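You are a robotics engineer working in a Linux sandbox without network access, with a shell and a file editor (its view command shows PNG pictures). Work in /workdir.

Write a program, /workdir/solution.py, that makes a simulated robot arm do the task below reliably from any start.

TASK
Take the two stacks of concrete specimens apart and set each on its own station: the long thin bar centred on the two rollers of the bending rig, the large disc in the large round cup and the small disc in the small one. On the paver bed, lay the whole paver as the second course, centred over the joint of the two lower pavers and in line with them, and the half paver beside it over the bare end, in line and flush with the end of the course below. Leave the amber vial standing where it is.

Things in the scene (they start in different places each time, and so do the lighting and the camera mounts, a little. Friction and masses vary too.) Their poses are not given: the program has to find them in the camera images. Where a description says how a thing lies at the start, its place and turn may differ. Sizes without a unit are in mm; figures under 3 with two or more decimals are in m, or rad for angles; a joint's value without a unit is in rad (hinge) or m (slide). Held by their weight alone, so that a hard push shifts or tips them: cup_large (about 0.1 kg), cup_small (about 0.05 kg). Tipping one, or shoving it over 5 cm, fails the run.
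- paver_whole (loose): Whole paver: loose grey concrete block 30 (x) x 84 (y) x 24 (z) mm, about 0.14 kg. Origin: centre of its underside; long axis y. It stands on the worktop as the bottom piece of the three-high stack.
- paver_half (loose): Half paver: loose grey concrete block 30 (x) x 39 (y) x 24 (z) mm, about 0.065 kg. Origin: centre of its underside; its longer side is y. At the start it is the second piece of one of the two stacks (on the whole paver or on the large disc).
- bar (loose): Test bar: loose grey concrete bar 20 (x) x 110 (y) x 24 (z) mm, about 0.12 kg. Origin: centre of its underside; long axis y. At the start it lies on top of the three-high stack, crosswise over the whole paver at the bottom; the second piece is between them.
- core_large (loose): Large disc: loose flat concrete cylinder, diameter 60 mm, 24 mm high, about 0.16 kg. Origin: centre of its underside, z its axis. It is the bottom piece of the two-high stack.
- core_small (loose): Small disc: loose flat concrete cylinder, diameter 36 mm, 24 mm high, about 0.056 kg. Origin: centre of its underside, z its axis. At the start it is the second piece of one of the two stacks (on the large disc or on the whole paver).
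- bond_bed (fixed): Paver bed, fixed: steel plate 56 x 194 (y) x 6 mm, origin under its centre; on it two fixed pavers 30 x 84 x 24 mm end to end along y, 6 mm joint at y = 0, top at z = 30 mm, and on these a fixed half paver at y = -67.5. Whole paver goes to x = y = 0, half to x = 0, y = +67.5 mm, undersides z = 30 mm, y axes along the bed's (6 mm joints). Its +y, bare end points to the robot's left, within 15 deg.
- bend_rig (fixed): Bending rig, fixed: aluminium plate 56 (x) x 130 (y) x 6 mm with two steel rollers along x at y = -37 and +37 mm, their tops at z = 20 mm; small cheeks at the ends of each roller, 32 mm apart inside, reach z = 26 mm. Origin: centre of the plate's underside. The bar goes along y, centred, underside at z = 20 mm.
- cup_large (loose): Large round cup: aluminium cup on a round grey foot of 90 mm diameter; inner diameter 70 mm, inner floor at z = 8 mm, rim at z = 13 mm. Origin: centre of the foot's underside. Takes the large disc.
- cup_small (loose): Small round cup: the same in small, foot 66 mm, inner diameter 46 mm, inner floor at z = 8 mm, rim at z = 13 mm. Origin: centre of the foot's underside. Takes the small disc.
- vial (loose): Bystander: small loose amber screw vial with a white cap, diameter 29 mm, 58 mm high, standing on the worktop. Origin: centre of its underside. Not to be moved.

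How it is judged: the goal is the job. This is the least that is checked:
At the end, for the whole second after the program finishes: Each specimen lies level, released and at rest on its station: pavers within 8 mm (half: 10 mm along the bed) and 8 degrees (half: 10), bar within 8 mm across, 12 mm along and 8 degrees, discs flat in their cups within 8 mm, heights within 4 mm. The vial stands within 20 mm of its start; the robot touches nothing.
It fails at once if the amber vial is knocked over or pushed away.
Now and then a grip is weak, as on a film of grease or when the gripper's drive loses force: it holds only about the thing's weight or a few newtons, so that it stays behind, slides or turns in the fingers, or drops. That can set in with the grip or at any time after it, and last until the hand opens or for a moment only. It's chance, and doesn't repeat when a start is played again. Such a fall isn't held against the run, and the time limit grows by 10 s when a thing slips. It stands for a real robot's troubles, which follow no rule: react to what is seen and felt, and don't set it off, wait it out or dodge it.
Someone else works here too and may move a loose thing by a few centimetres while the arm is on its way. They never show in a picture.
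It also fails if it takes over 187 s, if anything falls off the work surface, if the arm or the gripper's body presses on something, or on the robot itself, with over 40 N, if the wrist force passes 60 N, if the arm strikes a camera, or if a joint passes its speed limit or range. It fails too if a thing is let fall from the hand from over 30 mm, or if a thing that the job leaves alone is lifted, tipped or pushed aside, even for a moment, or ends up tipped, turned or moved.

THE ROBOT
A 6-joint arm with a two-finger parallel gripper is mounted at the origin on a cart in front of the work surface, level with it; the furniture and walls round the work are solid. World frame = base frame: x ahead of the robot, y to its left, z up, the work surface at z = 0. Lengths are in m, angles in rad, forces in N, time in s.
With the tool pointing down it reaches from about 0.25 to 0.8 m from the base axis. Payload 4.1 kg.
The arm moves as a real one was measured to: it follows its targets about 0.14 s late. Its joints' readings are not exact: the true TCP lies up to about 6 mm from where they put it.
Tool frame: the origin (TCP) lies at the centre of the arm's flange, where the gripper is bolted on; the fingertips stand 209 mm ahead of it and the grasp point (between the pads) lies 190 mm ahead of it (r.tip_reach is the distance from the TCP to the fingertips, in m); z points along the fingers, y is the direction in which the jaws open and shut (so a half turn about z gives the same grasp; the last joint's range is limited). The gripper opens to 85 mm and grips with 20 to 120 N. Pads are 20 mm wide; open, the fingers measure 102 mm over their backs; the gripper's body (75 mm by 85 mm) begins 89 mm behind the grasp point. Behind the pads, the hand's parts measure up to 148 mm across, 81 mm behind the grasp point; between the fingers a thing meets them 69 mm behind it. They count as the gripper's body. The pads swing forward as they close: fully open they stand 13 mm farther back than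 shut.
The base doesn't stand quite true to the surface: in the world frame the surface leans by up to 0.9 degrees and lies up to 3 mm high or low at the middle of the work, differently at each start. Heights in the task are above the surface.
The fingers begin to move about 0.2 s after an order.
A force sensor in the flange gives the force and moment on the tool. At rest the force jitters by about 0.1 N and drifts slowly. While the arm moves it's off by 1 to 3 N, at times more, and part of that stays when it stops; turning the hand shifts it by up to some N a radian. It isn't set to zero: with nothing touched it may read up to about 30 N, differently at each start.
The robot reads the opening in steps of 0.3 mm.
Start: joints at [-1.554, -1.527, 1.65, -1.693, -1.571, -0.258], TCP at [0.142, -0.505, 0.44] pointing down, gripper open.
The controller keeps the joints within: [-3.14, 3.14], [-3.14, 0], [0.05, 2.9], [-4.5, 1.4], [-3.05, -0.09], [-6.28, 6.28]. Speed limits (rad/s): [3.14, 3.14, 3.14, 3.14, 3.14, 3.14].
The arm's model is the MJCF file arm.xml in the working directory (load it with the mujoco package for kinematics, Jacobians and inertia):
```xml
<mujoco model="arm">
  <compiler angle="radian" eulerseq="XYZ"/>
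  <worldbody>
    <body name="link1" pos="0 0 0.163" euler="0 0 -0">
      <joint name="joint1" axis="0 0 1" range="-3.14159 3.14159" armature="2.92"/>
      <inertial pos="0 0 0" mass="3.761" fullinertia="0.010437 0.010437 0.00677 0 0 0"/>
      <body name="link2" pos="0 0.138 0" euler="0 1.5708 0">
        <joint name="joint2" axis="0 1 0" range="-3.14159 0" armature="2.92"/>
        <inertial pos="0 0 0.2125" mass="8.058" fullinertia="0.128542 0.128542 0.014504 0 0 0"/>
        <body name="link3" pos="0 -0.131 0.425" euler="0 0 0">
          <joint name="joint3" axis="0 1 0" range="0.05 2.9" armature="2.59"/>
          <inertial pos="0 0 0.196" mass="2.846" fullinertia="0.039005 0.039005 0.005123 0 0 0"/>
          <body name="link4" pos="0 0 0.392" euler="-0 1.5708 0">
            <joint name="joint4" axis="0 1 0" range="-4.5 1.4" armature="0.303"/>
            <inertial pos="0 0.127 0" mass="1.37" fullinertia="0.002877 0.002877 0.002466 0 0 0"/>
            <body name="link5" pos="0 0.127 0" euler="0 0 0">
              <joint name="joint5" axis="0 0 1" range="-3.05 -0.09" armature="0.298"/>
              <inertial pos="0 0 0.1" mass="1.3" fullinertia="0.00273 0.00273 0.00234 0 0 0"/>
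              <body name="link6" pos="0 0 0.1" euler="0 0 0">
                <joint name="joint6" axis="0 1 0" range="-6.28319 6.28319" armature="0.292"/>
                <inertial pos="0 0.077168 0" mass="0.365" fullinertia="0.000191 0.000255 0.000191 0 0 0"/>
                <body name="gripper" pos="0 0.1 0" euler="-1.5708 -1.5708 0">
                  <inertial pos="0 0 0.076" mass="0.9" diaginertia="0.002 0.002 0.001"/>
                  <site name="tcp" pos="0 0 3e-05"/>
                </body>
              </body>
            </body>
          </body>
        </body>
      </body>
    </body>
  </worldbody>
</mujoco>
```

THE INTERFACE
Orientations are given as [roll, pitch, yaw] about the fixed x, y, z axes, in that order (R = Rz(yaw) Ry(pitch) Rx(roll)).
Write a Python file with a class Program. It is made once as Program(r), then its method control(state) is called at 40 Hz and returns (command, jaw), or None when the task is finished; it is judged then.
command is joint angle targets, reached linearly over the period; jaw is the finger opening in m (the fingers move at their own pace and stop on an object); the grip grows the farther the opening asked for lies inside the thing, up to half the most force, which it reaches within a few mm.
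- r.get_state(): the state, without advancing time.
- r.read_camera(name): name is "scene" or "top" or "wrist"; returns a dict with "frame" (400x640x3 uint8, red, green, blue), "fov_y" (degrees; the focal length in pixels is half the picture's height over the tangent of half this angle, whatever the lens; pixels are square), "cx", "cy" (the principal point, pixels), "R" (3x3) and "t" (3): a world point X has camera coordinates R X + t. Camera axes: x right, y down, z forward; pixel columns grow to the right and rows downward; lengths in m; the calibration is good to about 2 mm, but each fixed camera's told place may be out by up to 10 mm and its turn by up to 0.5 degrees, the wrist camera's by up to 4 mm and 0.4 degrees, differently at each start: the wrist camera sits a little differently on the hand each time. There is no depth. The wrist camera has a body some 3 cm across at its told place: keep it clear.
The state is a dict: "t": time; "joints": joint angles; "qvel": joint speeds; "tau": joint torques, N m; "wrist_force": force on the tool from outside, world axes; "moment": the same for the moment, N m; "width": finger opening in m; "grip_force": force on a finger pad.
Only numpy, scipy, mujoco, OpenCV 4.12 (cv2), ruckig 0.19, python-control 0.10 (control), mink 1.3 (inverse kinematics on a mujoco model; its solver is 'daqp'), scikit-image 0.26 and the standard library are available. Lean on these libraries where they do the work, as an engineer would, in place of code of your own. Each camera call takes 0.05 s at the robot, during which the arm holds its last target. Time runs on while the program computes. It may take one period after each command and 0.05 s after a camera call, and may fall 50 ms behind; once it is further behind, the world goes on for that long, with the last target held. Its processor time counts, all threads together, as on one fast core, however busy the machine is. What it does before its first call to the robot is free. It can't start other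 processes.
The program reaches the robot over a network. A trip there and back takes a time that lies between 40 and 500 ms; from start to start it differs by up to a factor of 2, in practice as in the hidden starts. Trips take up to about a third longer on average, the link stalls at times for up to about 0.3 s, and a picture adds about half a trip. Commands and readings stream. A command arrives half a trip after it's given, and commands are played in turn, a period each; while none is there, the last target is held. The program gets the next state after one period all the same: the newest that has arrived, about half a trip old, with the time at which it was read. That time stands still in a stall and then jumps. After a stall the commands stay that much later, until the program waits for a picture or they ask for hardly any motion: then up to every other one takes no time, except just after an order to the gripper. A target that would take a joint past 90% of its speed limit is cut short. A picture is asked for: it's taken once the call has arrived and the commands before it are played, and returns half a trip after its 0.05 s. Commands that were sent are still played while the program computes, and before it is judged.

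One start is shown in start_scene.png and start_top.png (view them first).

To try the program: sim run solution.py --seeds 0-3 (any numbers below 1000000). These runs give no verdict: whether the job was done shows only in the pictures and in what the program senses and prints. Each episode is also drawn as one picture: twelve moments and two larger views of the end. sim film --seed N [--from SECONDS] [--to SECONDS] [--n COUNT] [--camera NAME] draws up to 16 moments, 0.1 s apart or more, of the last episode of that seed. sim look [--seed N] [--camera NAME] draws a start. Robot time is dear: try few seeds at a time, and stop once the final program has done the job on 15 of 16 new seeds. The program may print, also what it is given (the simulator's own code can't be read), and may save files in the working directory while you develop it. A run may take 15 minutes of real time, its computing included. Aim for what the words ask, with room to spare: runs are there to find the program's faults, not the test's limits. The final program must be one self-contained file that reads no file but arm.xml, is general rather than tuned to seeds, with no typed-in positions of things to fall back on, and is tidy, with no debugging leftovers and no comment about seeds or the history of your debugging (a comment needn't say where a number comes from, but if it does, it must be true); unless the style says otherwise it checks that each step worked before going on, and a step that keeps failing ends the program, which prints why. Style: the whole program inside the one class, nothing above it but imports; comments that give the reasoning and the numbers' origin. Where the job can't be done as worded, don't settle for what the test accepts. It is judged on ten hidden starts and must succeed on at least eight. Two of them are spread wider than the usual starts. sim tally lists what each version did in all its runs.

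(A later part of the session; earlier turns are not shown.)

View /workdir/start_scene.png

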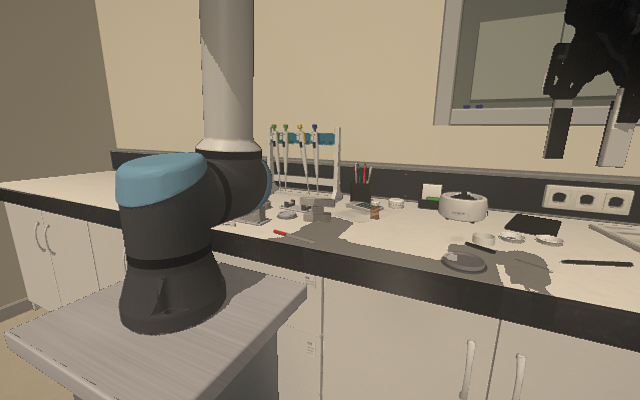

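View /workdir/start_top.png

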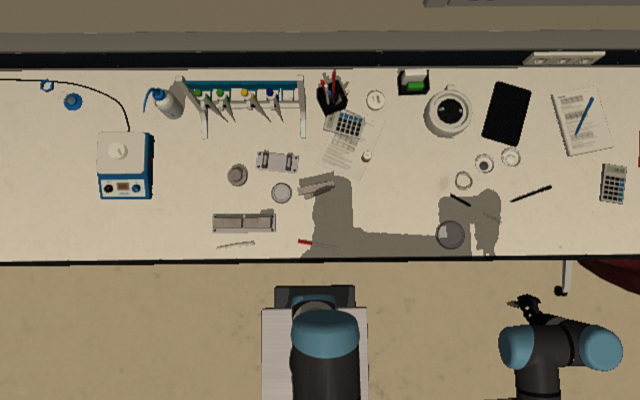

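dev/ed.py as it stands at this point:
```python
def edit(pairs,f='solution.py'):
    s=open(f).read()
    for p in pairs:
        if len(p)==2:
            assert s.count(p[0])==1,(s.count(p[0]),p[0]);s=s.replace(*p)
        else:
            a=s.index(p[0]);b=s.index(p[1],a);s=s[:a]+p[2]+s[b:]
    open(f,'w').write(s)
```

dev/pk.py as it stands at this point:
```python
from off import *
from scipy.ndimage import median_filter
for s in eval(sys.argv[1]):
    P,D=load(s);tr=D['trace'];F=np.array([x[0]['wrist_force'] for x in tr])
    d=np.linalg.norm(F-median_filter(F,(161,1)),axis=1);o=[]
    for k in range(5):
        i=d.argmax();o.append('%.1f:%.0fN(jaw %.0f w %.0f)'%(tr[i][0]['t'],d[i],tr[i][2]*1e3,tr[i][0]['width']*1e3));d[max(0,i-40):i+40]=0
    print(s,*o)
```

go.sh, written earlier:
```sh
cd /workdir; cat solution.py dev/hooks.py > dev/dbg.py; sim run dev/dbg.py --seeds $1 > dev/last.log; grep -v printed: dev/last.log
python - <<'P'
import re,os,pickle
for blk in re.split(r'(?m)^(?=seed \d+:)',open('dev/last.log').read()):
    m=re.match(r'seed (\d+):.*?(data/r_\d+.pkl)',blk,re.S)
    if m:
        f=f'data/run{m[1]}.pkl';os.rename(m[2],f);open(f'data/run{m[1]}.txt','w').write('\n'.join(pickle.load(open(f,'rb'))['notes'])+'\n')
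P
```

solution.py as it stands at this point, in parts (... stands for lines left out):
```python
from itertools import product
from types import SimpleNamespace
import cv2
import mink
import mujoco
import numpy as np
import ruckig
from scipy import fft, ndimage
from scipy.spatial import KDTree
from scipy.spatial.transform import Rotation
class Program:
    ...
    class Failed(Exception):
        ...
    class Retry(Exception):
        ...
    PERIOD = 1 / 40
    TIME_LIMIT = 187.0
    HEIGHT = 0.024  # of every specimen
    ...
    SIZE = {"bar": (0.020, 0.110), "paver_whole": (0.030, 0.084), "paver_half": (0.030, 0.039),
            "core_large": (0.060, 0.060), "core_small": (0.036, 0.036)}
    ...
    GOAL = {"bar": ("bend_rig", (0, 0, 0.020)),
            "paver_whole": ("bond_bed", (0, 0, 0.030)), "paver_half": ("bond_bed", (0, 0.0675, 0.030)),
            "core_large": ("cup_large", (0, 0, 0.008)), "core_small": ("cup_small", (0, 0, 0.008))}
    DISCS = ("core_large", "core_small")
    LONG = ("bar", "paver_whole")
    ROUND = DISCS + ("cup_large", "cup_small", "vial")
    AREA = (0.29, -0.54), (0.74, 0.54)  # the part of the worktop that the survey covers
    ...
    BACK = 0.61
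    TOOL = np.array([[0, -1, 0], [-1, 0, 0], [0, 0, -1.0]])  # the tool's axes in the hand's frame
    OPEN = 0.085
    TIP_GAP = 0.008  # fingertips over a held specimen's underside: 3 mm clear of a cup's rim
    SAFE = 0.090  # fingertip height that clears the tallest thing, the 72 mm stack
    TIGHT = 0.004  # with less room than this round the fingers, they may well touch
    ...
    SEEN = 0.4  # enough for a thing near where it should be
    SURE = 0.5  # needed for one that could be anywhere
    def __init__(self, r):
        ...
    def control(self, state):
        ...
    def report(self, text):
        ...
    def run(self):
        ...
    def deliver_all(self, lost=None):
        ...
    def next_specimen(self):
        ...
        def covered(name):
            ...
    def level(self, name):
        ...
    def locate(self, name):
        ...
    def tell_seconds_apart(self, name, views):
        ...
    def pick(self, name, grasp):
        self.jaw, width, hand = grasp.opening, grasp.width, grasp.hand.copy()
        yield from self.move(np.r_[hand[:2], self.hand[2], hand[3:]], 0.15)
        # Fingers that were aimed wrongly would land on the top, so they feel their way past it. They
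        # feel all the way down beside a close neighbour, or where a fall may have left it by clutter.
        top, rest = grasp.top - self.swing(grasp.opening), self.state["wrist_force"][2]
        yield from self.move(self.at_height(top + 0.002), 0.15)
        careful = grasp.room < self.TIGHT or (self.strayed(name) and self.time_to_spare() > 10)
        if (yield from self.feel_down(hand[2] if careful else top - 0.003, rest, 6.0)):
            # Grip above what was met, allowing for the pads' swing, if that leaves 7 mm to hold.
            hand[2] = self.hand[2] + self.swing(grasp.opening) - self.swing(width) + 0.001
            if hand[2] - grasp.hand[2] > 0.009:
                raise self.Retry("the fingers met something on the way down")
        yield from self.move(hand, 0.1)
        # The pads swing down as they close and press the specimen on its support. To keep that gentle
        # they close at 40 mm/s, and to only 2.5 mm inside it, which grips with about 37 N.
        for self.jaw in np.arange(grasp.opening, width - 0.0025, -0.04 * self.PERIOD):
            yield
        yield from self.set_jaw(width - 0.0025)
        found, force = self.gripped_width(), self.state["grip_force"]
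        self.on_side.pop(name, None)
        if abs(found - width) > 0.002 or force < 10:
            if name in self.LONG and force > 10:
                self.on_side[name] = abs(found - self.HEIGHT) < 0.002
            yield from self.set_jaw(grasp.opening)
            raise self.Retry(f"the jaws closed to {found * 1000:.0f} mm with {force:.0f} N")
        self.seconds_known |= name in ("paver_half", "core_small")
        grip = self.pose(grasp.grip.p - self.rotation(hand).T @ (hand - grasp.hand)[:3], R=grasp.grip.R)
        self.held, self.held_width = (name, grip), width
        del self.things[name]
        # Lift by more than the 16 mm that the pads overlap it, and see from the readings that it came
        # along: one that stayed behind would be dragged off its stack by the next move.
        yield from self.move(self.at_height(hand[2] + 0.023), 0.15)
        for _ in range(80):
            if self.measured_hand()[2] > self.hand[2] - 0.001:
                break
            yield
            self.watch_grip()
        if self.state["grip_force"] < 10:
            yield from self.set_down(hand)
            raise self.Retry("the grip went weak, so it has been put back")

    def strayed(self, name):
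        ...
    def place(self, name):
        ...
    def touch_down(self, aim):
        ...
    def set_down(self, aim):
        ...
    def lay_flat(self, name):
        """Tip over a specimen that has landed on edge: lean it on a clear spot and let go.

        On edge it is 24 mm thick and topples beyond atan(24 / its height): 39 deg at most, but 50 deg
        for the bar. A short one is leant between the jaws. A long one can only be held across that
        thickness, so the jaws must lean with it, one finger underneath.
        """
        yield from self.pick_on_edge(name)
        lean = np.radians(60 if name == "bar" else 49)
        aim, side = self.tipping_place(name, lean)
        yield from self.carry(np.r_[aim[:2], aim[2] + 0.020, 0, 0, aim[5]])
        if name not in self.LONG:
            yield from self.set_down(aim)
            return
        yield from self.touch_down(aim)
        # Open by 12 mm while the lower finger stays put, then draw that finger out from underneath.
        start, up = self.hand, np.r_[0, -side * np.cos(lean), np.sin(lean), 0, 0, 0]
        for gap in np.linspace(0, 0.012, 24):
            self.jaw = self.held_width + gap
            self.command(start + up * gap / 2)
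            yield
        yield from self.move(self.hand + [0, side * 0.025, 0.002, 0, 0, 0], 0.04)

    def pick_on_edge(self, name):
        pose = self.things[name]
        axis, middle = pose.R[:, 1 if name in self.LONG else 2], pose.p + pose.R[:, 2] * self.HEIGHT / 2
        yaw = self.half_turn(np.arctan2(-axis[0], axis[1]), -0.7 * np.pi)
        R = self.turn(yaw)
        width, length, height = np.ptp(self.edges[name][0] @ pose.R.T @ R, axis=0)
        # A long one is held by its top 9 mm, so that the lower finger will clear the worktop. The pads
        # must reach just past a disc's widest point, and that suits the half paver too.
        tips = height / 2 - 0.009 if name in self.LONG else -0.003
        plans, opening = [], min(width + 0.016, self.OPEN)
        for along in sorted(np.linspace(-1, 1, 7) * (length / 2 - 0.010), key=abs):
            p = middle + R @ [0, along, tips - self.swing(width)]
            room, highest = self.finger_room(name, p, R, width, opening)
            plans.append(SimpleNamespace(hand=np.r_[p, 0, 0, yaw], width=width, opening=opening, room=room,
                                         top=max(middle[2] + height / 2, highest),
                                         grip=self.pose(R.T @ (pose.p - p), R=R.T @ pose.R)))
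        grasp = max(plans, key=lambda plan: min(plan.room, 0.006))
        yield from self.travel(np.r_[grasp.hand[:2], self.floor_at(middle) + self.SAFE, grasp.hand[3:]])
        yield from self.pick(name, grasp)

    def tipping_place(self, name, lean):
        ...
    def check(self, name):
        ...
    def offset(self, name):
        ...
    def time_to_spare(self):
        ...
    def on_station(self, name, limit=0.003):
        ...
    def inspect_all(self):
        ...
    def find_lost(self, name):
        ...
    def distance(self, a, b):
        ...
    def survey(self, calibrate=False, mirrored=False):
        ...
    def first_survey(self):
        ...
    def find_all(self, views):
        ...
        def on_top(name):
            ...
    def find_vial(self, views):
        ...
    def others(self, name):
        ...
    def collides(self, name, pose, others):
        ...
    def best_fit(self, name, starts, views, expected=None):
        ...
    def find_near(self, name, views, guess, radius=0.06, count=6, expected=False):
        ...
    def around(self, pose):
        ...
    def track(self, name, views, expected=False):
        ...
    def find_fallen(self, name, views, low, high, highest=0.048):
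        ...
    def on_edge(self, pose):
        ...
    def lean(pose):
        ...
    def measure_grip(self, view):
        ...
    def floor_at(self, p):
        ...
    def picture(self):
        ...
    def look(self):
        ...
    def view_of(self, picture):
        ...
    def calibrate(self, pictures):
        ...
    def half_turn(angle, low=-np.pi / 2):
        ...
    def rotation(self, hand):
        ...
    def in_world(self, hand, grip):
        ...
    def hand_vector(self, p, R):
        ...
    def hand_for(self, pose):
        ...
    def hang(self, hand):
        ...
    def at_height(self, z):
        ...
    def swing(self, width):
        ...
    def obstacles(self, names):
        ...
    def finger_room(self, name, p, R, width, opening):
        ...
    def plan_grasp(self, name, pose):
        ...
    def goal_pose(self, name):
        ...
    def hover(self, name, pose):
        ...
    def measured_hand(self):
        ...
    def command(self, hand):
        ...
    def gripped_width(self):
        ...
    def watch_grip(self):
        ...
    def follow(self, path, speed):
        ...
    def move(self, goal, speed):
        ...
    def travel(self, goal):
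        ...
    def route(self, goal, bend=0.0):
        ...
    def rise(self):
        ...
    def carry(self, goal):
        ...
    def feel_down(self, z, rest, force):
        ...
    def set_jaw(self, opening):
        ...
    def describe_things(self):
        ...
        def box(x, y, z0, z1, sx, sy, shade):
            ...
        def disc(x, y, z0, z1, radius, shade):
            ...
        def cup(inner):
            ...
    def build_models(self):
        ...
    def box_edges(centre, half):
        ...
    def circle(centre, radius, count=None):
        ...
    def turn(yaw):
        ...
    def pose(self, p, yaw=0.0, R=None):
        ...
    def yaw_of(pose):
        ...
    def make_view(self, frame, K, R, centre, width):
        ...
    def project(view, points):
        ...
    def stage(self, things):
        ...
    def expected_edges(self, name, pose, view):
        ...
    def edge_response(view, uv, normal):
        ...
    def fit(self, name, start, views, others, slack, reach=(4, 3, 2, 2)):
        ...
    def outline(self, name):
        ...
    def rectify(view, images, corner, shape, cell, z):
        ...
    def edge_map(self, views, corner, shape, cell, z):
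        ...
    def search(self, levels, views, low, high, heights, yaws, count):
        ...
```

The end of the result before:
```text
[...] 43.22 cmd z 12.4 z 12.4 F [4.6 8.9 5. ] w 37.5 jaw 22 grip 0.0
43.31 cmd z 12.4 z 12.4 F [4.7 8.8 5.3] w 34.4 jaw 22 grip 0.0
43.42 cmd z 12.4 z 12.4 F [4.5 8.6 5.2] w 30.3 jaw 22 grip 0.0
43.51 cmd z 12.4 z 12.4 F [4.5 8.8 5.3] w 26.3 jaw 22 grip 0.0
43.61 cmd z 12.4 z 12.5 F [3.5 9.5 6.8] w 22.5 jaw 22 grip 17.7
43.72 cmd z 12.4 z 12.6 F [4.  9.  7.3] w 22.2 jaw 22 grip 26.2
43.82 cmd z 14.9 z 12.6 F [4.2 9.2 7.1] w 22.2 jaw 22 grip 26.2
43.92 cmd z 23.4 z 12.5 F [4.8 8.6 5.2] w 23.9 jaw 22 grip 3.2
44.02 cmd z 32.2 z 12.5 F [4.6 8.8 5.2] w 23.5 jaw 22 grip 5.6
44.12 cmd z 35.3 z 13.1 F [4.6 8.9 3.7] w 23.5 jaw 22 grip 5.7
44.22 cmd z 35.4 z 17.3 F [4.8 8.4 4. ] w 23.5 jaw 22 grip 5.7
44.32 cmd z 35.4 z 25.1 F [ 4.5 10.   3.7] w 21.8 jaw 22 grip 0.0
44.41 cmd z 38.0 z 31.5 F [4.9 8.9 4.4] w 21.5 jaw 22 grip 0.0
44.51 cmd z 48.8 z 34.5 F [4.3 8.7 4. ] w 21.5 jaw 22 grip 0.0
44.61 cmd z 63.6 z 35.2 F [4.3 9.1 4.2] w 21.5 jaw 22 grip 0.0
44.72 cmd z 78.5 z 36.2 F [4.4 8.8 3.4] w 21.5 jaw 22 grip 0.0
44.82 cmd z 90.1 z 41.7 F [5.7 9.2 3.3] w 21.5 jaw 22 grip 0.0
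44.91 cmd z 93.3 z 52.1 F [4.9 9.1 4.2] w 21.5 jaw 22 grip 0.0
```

```bash
cd /workdir; cat > dev/e90.py <<'E'
import sys;sys.path.insert(0,'dev')
from ed import edit
edit([("""        # Open by 12 mm while the lower finger stays put, then draw that finger out from underneath.
        start, up = self.hand, np.r_[0, -side * np.cos(lean), np.sin(lean), 0, 0, 0]
        for gap in np.linspace(0, 0.012, 24):
            self.jaw = self.held_width + gap
            self.command(start + up * gap / 2)
            yield
        yield from self.move(self.hand + [0, side * 0.025, 0.002, 0, 0, 0], 0.04)
""","""        # Open by only 3 mm, all of it upwards, and draw back level: the lower finger comes out from
        # underneath, while the upper one stops the specimen from falling back and pulls it over.
        up = np.r_[0, -side * np.cos(lean), np.sin(lean), 0, 0, 0]
        self.jaw = self.held_width + 0.003
        yield from self.move(self.hand + 0.0015 * up, 0.004)
        yield from self.set_jaw(self.jaw)
        yield from self.move(self.hand + [0, side * 0.025, 0, 0, 0, 0], 0.04)
"""),
("lean = np.radians(60 if name","lean = np.radians(58 if name"),
("height / 2 - 0.009 if","height / 2 - 0.008 if"),("by its top 9 mm","by its top 8 mm")])
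E
python dev/e90.py; bash dev/go.sh 10 dev/side_bar.py; python dev/pk.py 10
```

```text
seed 10: ran (172.21 s, 8.62 s of it while the program computed)
  peaks (forces smoothed over 0.04 s; joint_speed as a share of its limit): {'wrist_N': 13.53, 'joint_speed': 0.56}
      31.7 s  bar: TEST on side
      51.4 s  bar: it stood on edge and has been tipped over
      65.5 s  paver_half: it slipped out of the fingers
      85.5 s  paver_half lies 0.5 mm and 0.2 deg from its place
     102.1 s  core_small lies 1.5 mm and 0.0 deg from its place
     125.1 s  bar lies 0.5 mm and 0.5 deg from its place
     142.3 s  paver_whole lies 0.5 mm and 0.2 deg from its place
     168.7 s  finished: all five specimens seen on their stations
    data/r_67283406.pkl
seed 10 drawn, picture: /workdir/pics/film_65_10.png
1 run
Traceback (most recent call last):
  File "/workdir/dev/pk.py", line 3, in <module>
    for s in eval(sys.argv[1]):
             ~~~~^^^^^^^^^^^^^
TypeError: 'int' object is not iterable
```

View /workdir/pics/film_65_10.png

```bash
cd /workdir; bash dev/go.sh 15 dev/side_paver_whole.py; cat data/run10.txt
```

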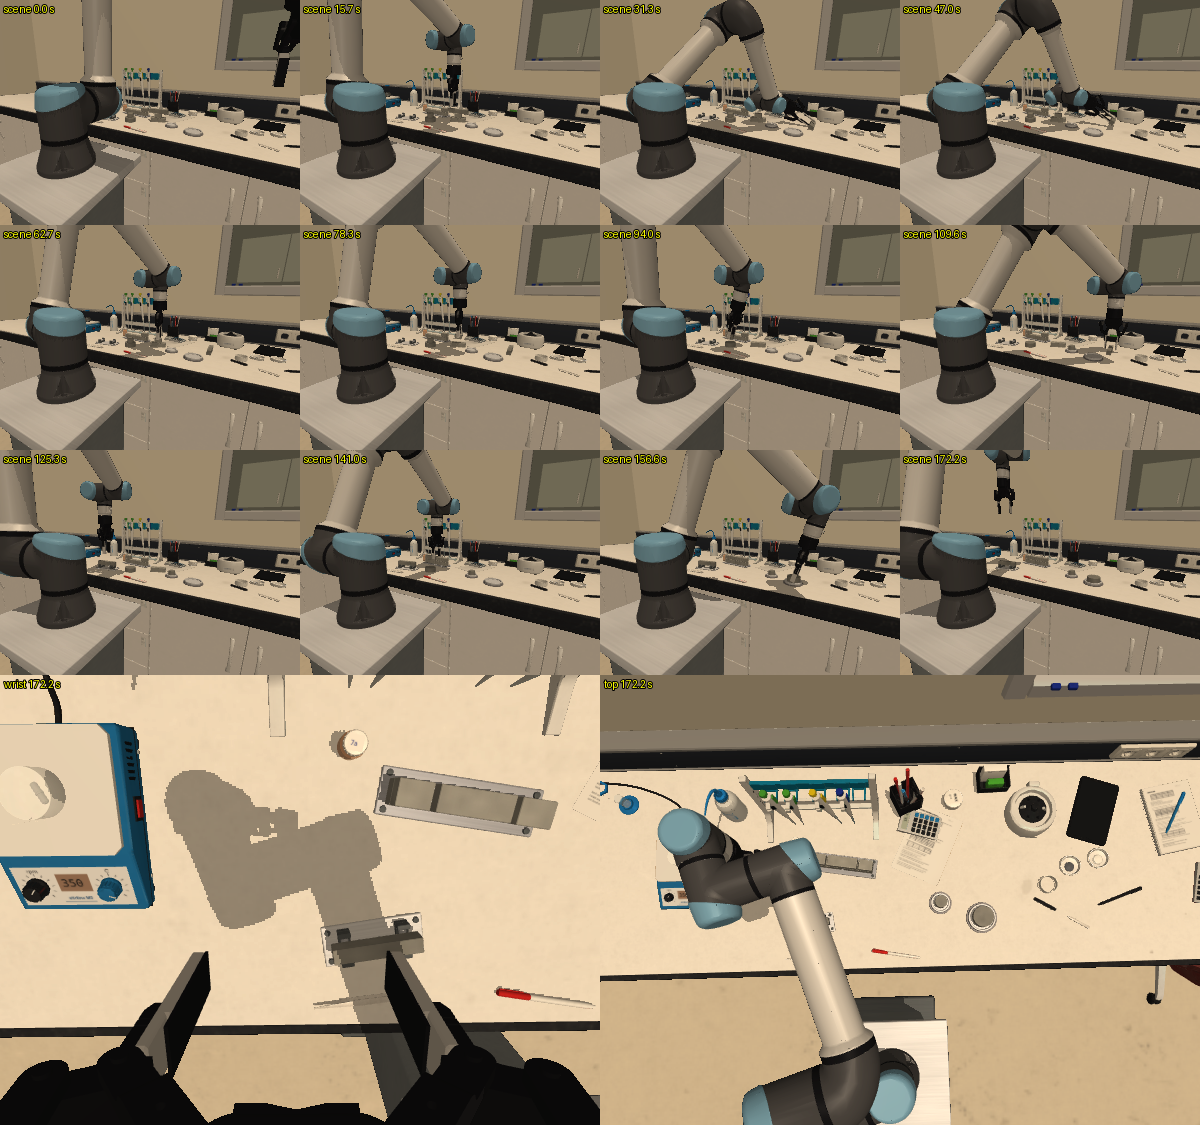

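```text
seed 15: ran (160.82 s, 7.76 s of it while the program computed)
  peaks (forces smoothed over 0.04 s; joint_speed as a share of its limit): {'wrist_N': 21.55, 'joint_speed': 0.55}
      26.6 s  bar lies 0.8 mm and 0.1 deg from its place
      44.3 s  paver_half lies 0.4 mm and 0.0 deg from its place
      63.4 s  core_small lies 0.1 mm and 0.0 deg from its place
      82.8 s  paver_whole: TEST on side
     102.2 s  paver_whole: it stood on edge and has been tipped over
     129.0 s  paver_whole lies 0.0 mm and 0.1 deg from its place
     157.3 s  finished: all five specimens seen on their stations
    data/r_70081278.pkl
seed 15 drawn, picture: /workdir/pics/film_66_15.png
1 run
survey 3.2s floor [ 0.0049 -0.0019  0.004 ] mount [-3.2 -3.2  0.8] bond_bed [604. 131.   5.] 0.79 cup_large [ 442. -270.    4.] 0.85 cup_small [ 488. -150.    4.] 0.85 bend_rig [429. 224.   6.] 0.74 core_large [455.  81.   6.] 0.87 bar [533. -54.  50.] 0.76 paver_whole [531. -56.   4.] 0.73 core_small [454.  80.  30.] 0.81 paver_half [531. -56.  28.] 0.00 vial [666. 263.   6.] 0.61
  14.9   track bar [5] sc 0.70 d [ 3.6 -3.5 -3.7] yaw 9.0
  16.4   track bar [5, 6] sc 0.86 d [-2.3  0.2  5.9] yaw 9.3
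  19.4   feel False from 5.0 end 0.0 above limit
  30.3   feel True from 12.0 end 5.6 above limit
  31.7 s  bar: TEST on side
  42.3   feel False from 8.6 end 0.0 above limit
  50.0   feel True from 12.0 end 5.5 above limit
  51.4 s  bar: it stood on edge and has been tipped over
  58.4   track paver_half [11] sc 0.71 d [ 0.3  2.  -3.6] yaw 14.6
  59.9   track paver_half [11, 12] sc 0.71 d [-0.2  0.   0.3] yaw 14.7
  63.1   feel False from 5.0 end 0.0 above limit
  65.5 s  paver_half: it slipped out of the fingers
  71.0   track paver_half [15] sc 0.80 d [ 1.1  0.6 -3. ] yaw 14.5
  72.5   track paver_half [15, 16] sc 0.77 d [-1.1 -0.5  3.1] yaw 14.8
  75.5   feel False from 5.0 end 0.0 above limit
  80.6   track bond_bed [17] sc 0.80 d [ 0.8 -2.4  1.5] yaw -8.4
  83.5   feel True from 12.0 end 7.6 above limit
  85.5   track bond_bed [18] sc 0.81 d [ 0.  -0.1  0.7] yaw -8.4
  85.5   track paver_half [18] sc 0.72 d [ 0.4 -0.3 -1.5] yaw -8.1
  85.5 s  paver_half lies 0.5 mm and 0.2 deg from its place
  87.2   track core_small [19] sc 0.59 d [ 0.2 -2.5 -2.4] yaw 0.0
  88.6   track core_small [19, 20] sc 0.61 d [-0.   0.9 -1. ] yaw 0.0
  91.7   feel False from 5.0 end 0.0 above limit
  96.2   track cup_small [21] sc 0.79 d [ 0.4 -1.9 -1.2] yaw 0.0
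  99.9   feel True from 12.0 end 8.0 above limit
 102.1   track cup_small [22] sc 0.76 d [-1.1  0.1 -0.1] yaw 0.0
 102.1   track core_small [22] sc 0.78 d [ 0.4  0.3 -1.6] yaw -0.0
 102.1 s  core_small lies 1.5 mm and 0.0 deg from its place
 104.4   track bar [23] sc 0.83 d [-0.5 -0.6 -0.4] yaw -90.2
 105.7   track bar [23, 24] sc 0.86 d [-0.3  0.1  0.6] yaw -90.2
 112.9   feel False from 15.5 end 0.0 above limit
 120.0   track bend_rig [25] sc 0.69 d [ 2.  -1.1 -0.9] yaw 8.8
 123.0   feel True from 12.0 end 7.5 above limit
 125.1   track bend_rig [26] sc 0.72 d [-0.3  0.1 -0.6] yaw 9.1
 125.1   track bar [26] sc 0.67 d [ 0.1 -0.2  0.9] yaw 8.5
 125.1 s  bar lies 0.5 mm and 0.5 deg from its place
 126.9   track paver_whole [27] sc 0.86 d [ 0.4 -0.1 -1.5] yaw 17.2
 128.4   track paver_whole [27, 28] sc 0.88 d [-0.6 -0.1  1.9] yaw 17.5
 131.9   feel False from 5.0 end 0.0 above limit
 137.0   track bond_bed [29] sc 0.82 d [-0.2 -0.1 -0.9] yaw -8.4
 140.2   feel True from 12.0 end 6.7 above limit
 142.3   track bond_bed [30] sc 0.84 d [-0.  -0.   0.3] yaw -8.4
 142.3   track paver_whole [30] sc 0.68 d [ 0.2 -0.4 -0.3] yaw -8.2
 142.3 s  paver_whole lies 0.5 mm and 0.2 deg from its place
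 143.8   track core_large [31] sc 0.85 d [-0.4  1.3 -3.5] yaw 0.0
 145.3   track core_large [31, 32] sc 0.86 d [ 1.  -0.6  2.4] yaw 0.0
 148.6   feel False from 5.0 end 0.0 above limit
 153.9   track cup_large [33] sc 0.82 d [-0.2 -2.3 -0.6] yaw -0.0
 157.5   feel True from 12.0 end 7.4 above limit
 159.7   track cup_large [34] sc 0.79 d [-0.9  0.2 -0.1] yaw -0.0
 159.7   track core_large [34] sc 0.80 d [ 0.7  1.2 -2.6] yaw 0.0
 159.7 s  core_large lies 1.9 mm and 0.0 deg from its place
 168.7   track bend_rig [35, 36, 37, 38, 39] sc 0.70 d [-1.8  1.2  0.7] yaw 8.9
 168.7   track bar [35, 36, 37, 38, 39] sc 0.76 d [-1.7  1.3 -0.9] yaw 9.0
 168.7   track bond_bed [35, 36, 37, 38, 39] sc 0.79 d [-0.6  2.7 -1.6] yaw -8.5
 168.7   track paver_whole [35, 36, 37, 38, 39] sc 0.77 d [ 0.3  2.2 -0.5] yaw -8.5
 168.7   track bond_bed [35, 36, 37, 38, 39] sc 0.79 d [-0.   0.  -0.1] yaw -8.5
 168.7   track paver_half [35, 36, 37, 38, 39] sc 0.68 d [-0.   1.8 -0.1] yaw -9.0
 168.7   track cup_large [35, 36, 37, 38, 39] sc 0.86 d [0.4 1.9 1.3] yaw -0.0
 168.7   track core_large [35, 36, 37, 38, 39] sc 0.85 d [0.2 0.2 2.5] yaw -0.0
 168.7   track cup_small [35, 36, 37, 38, 39] sc 0.86 d [-0.1  1.5  1.2] yaw 0.0
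 168.7   track core_small [35, 36, 37, 38, 39] sc 0.80 d [0.6 1.4 0.8] yaw 0.0
 168.7 s  finished: all five specimens seen on their stations
```

```bash
cd /workdir; sed -i 's/which grips with about 37 N\./which grips with 25 to 40 N./' solution.py; awk 'length>120' solution.py; grep -n -i -E 'seed|debug|todo' solution.py; cp solution.py dev/v3.py; md5sum solution.py; sim run solution.py --seeds 400-403
```

```text
71c7b30878890935f4882138b802b269  solution.py
seed 400: ran (125.12 s, 7.25 s of it while the program computed)
  peaks (forces smoothed over 0.04 s; joint_speed as a share of its limit): {'wrist_N': 19.15, 'joint_speed': 0.47}
  printed:
      30.6 s  bar lies 0.3 mm and 0.0 deg from its place
      50.0 s  paver_half lies 0.5 mm and 0.5 deg from its place
      69.5 s  core_small lies 0.7 mm and 0.0 deg from its place
      89.6 s  paver_whole lies 1.4 mm and 0.4 deg from its place
     112.1 s  core_large lies 0.1 mm and 0.0 deg from its place
     121.8 s  finished: all five specimens seen on their stations
seed 401: ran (126.53 s, 6.96 s of it while the program computed)
  peaks (forces smoothed over 0.04 s; joint_speed as a share of its limit): {'wrist_N': 24.24, 'joint_speed': 0.48}; upsets: ['cup_large was moved 19 mm at 51.6 s']
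  printed:
      31.7 s  bar lies 0.1 mm and 0.1 deg from its place
      50.5 s  paver_half lies 0.1 mm and 0.4 deg from its place
      72.7 s  core_small lies 1.4 mm and 0.0 deg from its place
      91.9 s  paver_whole lies 0.5 mm and 0.0 deg from its place
     105.1 s  cup_large has moved
     113.3 s  core_large lies 1.1 mm and 0.0 deg from its place
     123.2 s  finished: all five specimens seen on their stations
seed 402: ran (133.52 s, 7.04 s of it while the program computed)
  peaks (forces smoothed over 0.04 s; joint_speed as a share of its limit): {'wrist_N': 15.29, 'joint_speed': 0.5}; upsets: ['cup_large was moved 20 mm at 14.2 s']
  printed:
      32.4 s  bar lies 0.5 mm and 0.3 deg from its place
      53.3 s  paver_half lies 0.4 mm and 0.2 deg from its place
      74.4 s  core_small lies 0.5 mm and 0.0 deg from its place
      95.5 s  paver_whole lies 0.7 mm and 0.1 deg from its place
     111.9 s  cup_large has moved
     119.8 s  core_large lies 0.5 mm and 0.0 deg from its place
     130.2 s  finished: all five specimens seen on their stations
seed 403: ran (136.65 s, 6.83 s of it while the program computed)
  peaks (forces smoothed over 0.04 s; joint_speed as a share of its limit): {'wrist_N': 15.13, 'joint_speed': 0.53}; upsets: ['cup_large was moved 28 mm at 24.9 s']
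  printed:
      33.4 s  bar lies 0.4 mm and 0.2 deg from its place
      55.2 s  paver_half lies 0.2 mm and 0.5 deg from its place
      76.6 s  core_small lies 0.9 mm and 0.0 deg from its place
     100.7 s  paver_whole lies 0.7 mm and 0.3 deg from its place
     114.2 s  cup_large has moved
     122.8 s  core_large lies 2.0 mm and 0.0 deg from its place
     133.2 s  finished: all five specimens seen on their stations
seed 400 drawn, picture: /workdir/pics/film_70_400.png
seed 401 drawn, picture: /workdir/pics/film_70_401.png
seed 402 drawn, picture: /workdir/pics/film_70_402.png
seed 403 drawn, picture: /workdir/pics/film_70_403.png
4 run
```

```bash
cd /workdir; sim run solution.py --seeds 404-407; python -c "
import cv2,numpy as np
cv2.imwrite('m.png',np.vstack([cv2.imread(f'pics/film_70_{s}.png')[675:] for s in range(400,404)]))"
```

View /workdir/m.png

```text
seed 404: ran (125.52 s, 7.42 s of it while the program computed)
  peaks (forces smoothed over 0.04 s; joint_speed as a share of its limit): {'wrist_N': 15.14, 'joint_speed': 0.47}; upsets: ['cup_large was moved 27 mm at 14.7 s']
  printed:
      31.6 s  bar lies 0.5 mm and 0.4 deg from its place
      50.4 s  paver_half lies 0.3 mm and 0.1 deg from its place
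      71.2 s  core_small lies 1.9 mm and 0.0 deg from its place
      90.4 s  paver_whole lies 0.9 mm and 0.2 deg from its place
     104.0 s  cup_large has moved
     112.1 s  core_large lies 1.3 mm and 0.0 deg from its place
     121.8 s  finished: all five specimens seen on their stations
seed 405: ran (131.37 s, 7.35 s of it while the program computed)
  peaks (forces smoothed over 0.04 s; joint_speed as a share of its limit): {'wrist_N': 22.18, 'joint_speed': 0.53}
  printed:
      32.4 s  bar lies 0.4 mm and 0.2 deg from its place
      54.2 s  paver_half lies 0.4 mm and 0.4 deg from its place
      75.0 s  core_small lies 1.2 mm and 0.0 deg from its place
      98.4 s  paver_whole lies 0.6 mm and 0.0 deg from its place
     113.6 s  core_large: it slipped out of the fingers
     117.7 s  core_large lies 1.0 mm and 0.0 deg from its place
     127.9 s  finished: all five specimens seen on their stations
seed 406: ran (119.96 s, 6.94 s of it while the program computed)
  peaks (forces smoothed over 0.04 s; joint_speed as a share of its limit): {'wrist_N': 13.88, 'joint_speed': 0.41}
  printed:
      31.2 s  bar lies 0.6 mm and 0.2 deg from its place
      52.1 s  paver_half lies 0.3 mm and 0.1 deg from its place
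      70.8 s  core_small lies 1.7 mm and 0.0 deg from its place
      89.3 s  paver_whole lies 0.3 mm and 0.2 deg from its place
     107.3 s  core_large lies 1.4 mm and 0.0 deg from its place
     116.8 s  finished: all five specimens seen on their stations
seed 407: ran (117.67 s, 7.42 s of it while the program computed)
  peaks (forces smoothed over 0.04 s; joint_speed as a share of its limit): {'wrist_N': 15.69, 'joint_speed': 0.47}
  printed:
      31.4 s  bar lies 0.2 mm and 0.1 deg from its place
      50.9 s  paver_half lies 0.2 mm and 0.2 deg from its place
      67.9 s  core_small lies 0.3 mm and 0.0 deg from its place
      84.7 s  paver_whole lies 0.2 mm and 0.2 deg from its place
     104.6 s  core_large lies 1.3 mm and 0.0 deg from its place
     114.0 s  finished: all five specimens seen on their stations
seed 404 drawn, picture: /workdir/pics/film_74_404.png
seed 405 drawn, picture: /workdir/pics/film_74_405.png
seed 406 drawn, picture: /workdir/pics/film_74_406.png
seed 407 drawn, picture: /workdir/pics/film_74_407.png
4 run
```

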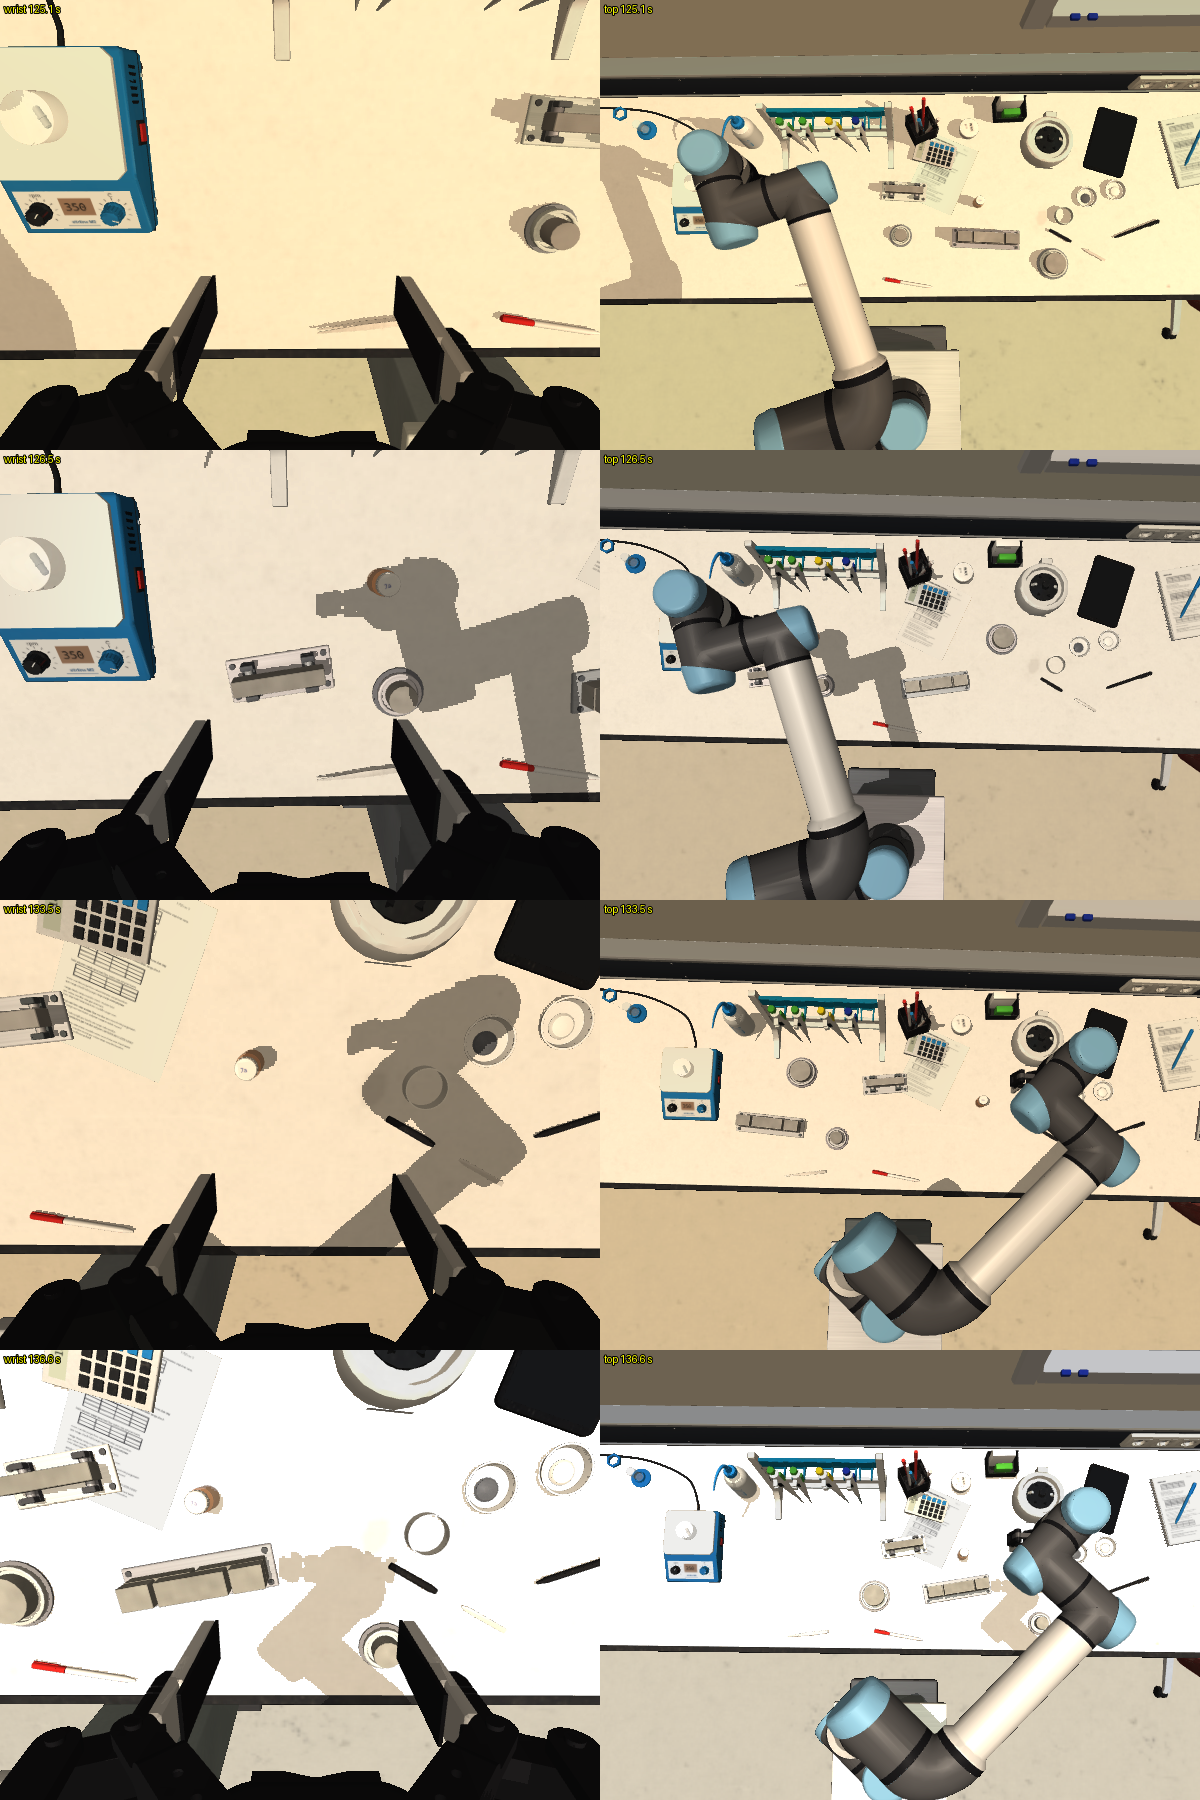

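```bash
cd /workdir; sim run solution.py --seeds 408-411; python -c "
import cv2,numpy as np
cv2.imwrite('m.png',np.vstack([cv2.imread(f'pics/film_74_{s}.png')[675:] for s in range(404,408)]))"
```

View /workdir/m.png

```text
seed 408: ran (115.66 s, 6.72 s of it while the program computed)
  peaks (forces smoothed over 0.04 s; joint_speed as a share of its limit): {'wrist_N': 23.01, 'joint_speed': 0.46}; upsets: ['cup_large was moved 26 mm at 14.7 s']
  printed:
      31.6 s  bar lies 0.2 mm and 0.2 deg from its place
      49.0 s  paver_half lies 0.6 mm and 0.2 deg from its place
      66.0 s  core_small lies 1.7 mm and 0.0 deg from its place
      83.8 s  paver_whole lies 1.1 mm and 0.7 deg from its place
      96.1 s  cup_large has moved
     103.5 s  core_large lies 1.2 mm and 0.0 deg from its place
     112.7 s  finished: all five specimens seen on their stations
seed 409: ran (119.42 s, 6.72 s of it while the program computed)
  peaks (forces smoothed over 0.04 s; joint_speed as a share of its limit): {'wrist_N': 18.98, 'joint_speed': 0.48}
  printed:
      29.9 s  bar lies 0.5 mm and 0.1 deg from its place
      48.5 s  paver_half lies 0.1 mm and 0.8 deg from its place
      68.8 s  core_small lies 0.6 mm and 0.0 deg from its place
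      87.4 s  paver_whole lies 0.4 mm and 0.3 deg from its place
     106.7 s  core_large lies 1.5 mm and 0.0 deg from its place
     116.1 s  finished: all five specimens seen on their stations
seed 410: stopped at 35.33 s: the arm or the gripper's body pressed on something with over 40 N (gripper body on pipette_stand_c6) (35.33 s, 3.53 s of it while the program computed)
  peaks (forces smoothed over 0.04 s; joint_speed as a share of its limit): {'wrist_N': 41.87, 'joint_speed': 0.52}
  printed:
      32.1 s  bar lies 0.4 mm and 0.2 deg from its place
seed 411: ran (172.42 s, 8.68 s of it while the program computed)
  peaks (forces smoothed over 0.04 s; joint_speed as a share of its limit): {'wrist_N': 32.78, 'joint_speed': 0.59}; upsets: ['cup_large was moved 29 mm at 14.0 s']
  printed:
      22.3 s  bar: it slipped out of the fingers
      43.6 s  bar lies 0.3 mm and 0.1 deg from its place
      53.4 s  paver_half: it slipped out of the fingers
      77.7 s  paver_half: it stood on edge and has been tipped over
      99.2 s  core_small lies 0.7 mm and 0.0 deg from its place
     117.0 s  paver_whole lies 0.4 mm and 0.0 deg from its place
     140.2 s  paver_half lies 0.3 mm and 0.1 deg from its place
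     151.8 s  cup_large has moved
     159.7 s  core_large lies 1.7 mm and 0.0 deg from its place
     169.1 s  finished: all five specimens seen on their stations
seed 408 drawn, picture: /workdir/pics/film_78_408.png
seed 409 drawn, picture: /workdir/pics/film_78_409.png
seed 410 drawn, picture: /workdir/pics/film_78_410.png
seed 411 drawn, picture: /workdir/pics/film_78_411.png
4 run
```

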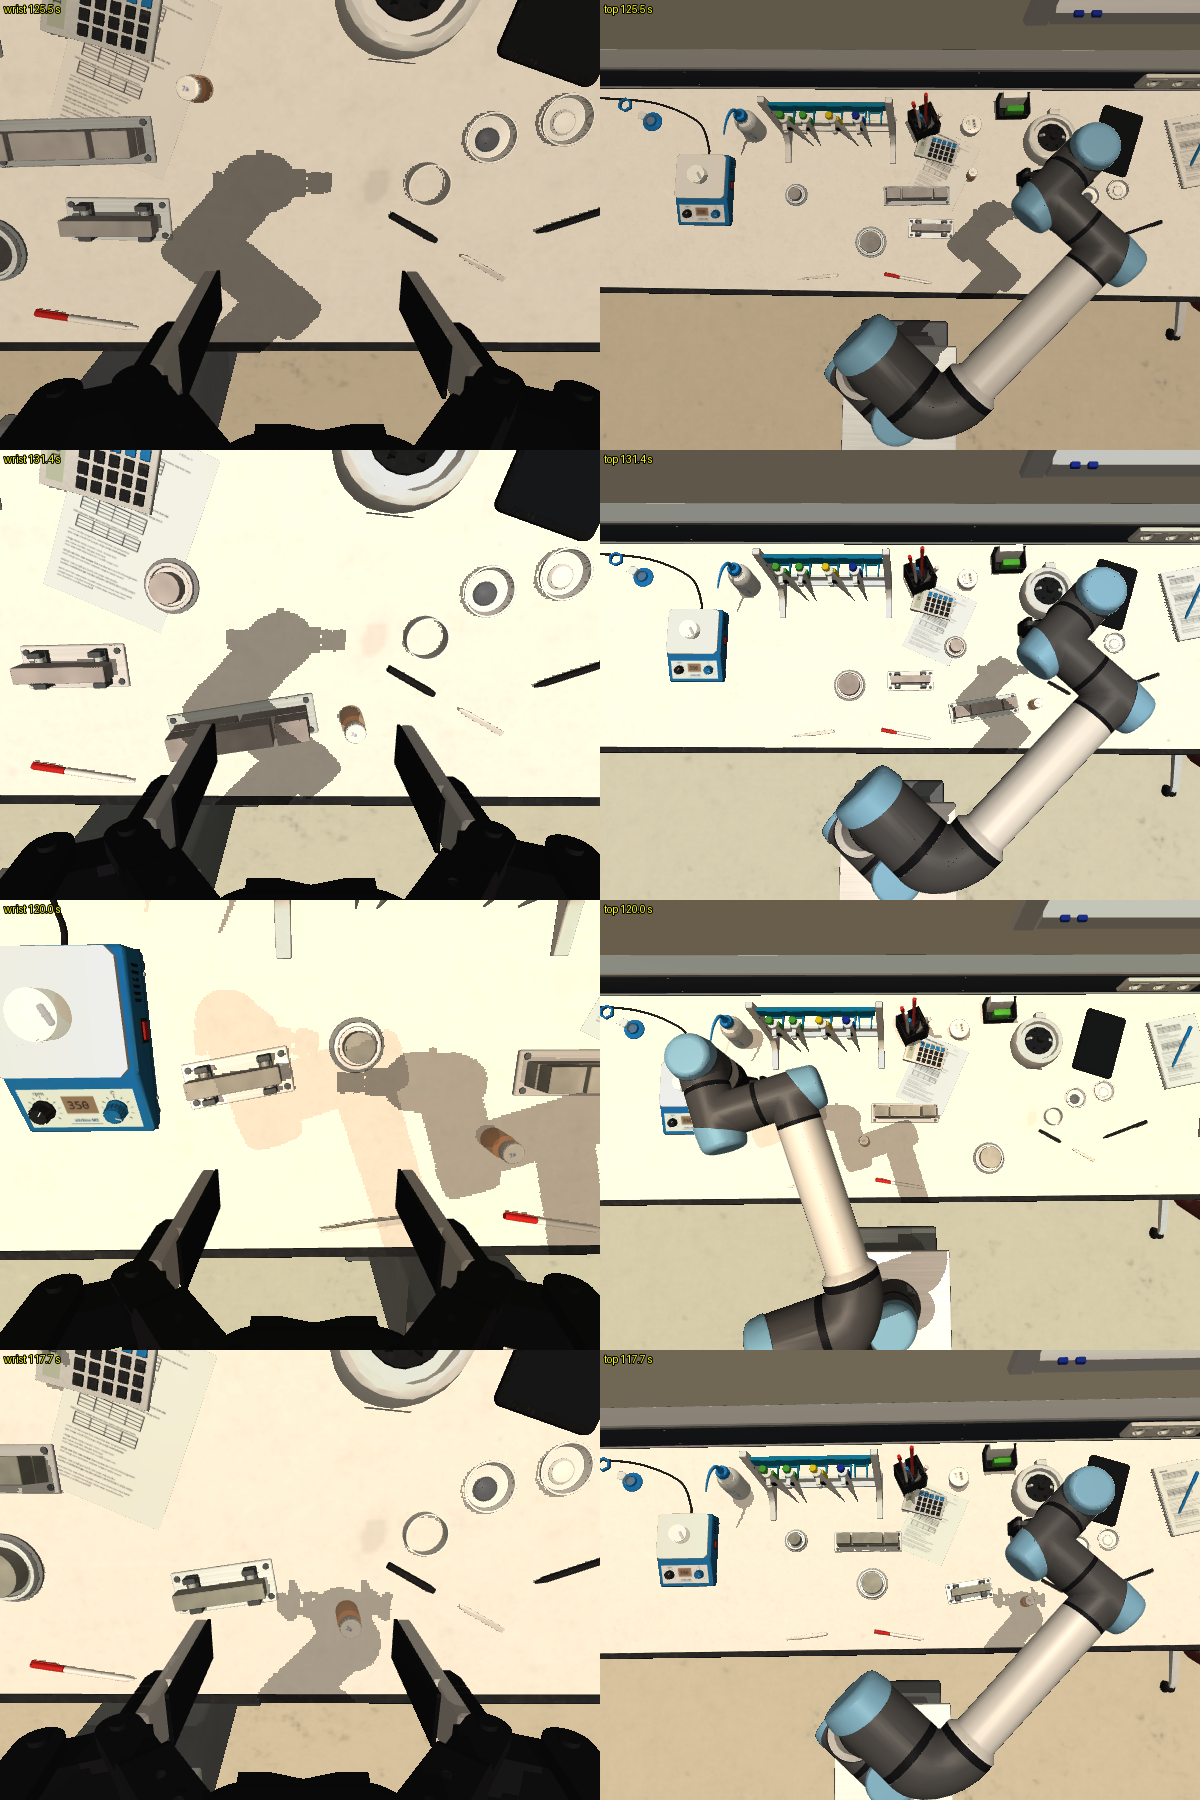

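View /workdir/pics/film_78_410.png

```bash
cd /workdir; sim film --seed 410 --from 33.8 --to 35.33 --n 8 --camera top; sim look --seed 410 --camera top; ls dev data | head -150 | tr '\n' ' '
```

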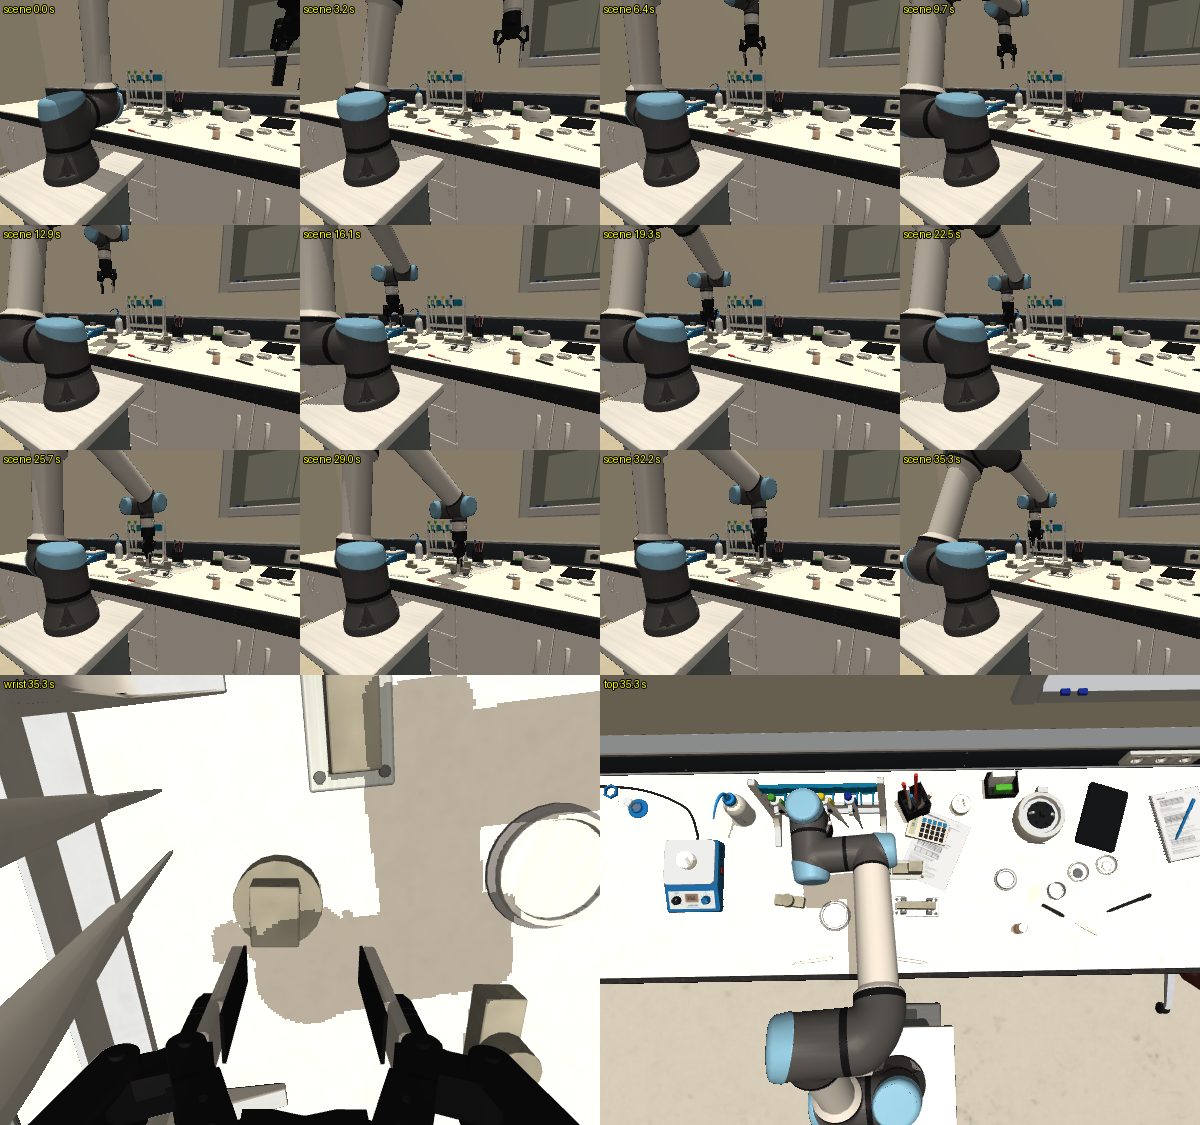

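```text
picture: /workdir/pics/part_7_410.png
picture: /workdir/pics/look_47.png
data: c0.pkl run0.pkl run0.txt run1.pkl run1.txt run10.pkl run10.txt run11.pkl run11.txt run118.pkl run118.txt run12.pkl run12.txt run120.pkl run120.txt run13.pkl run13.txt run14.pkl run14.txt run15.pkl run15.txt run2.pkl run2.txt run203.pkl run203.txt run3.pkl run3.txt run305.pkl run305.txt run4.pkl run4.txt run5.pkl run5.txt run6.pkl run6.txt run7.pkl run7.txt run8.pkl run8.txt run9.pkl run9.txt survey0.pkl survey1.pkl survey2.pkl survey3.pkl survey4.pkl survey5.pkl survey6.pkl survey7.pkl survey8.pkl survey9.pkl  dev: beside.py c2.log collect.py collect2.py dbg.py dist.py e1.py e10.py e11.py e12.py e13.py e14.py e15.py e2.py e3.py e4.py e5.py e6.py e7.py e8.py e9.py e90.py ed.py edge.py f1.log go.sh hooks.py inject.py last.log looks.txt mk0.py off.py ortho.py pk.py probe.py side_bar.py side_paver_whole.py t1.py t10.py t11.py t12.py t13.py t2.py t3.py t4.py t5.py t6.py t7.py t8.py t9.py tr.py v.py v1.py v2.py v3.py vis.py
```

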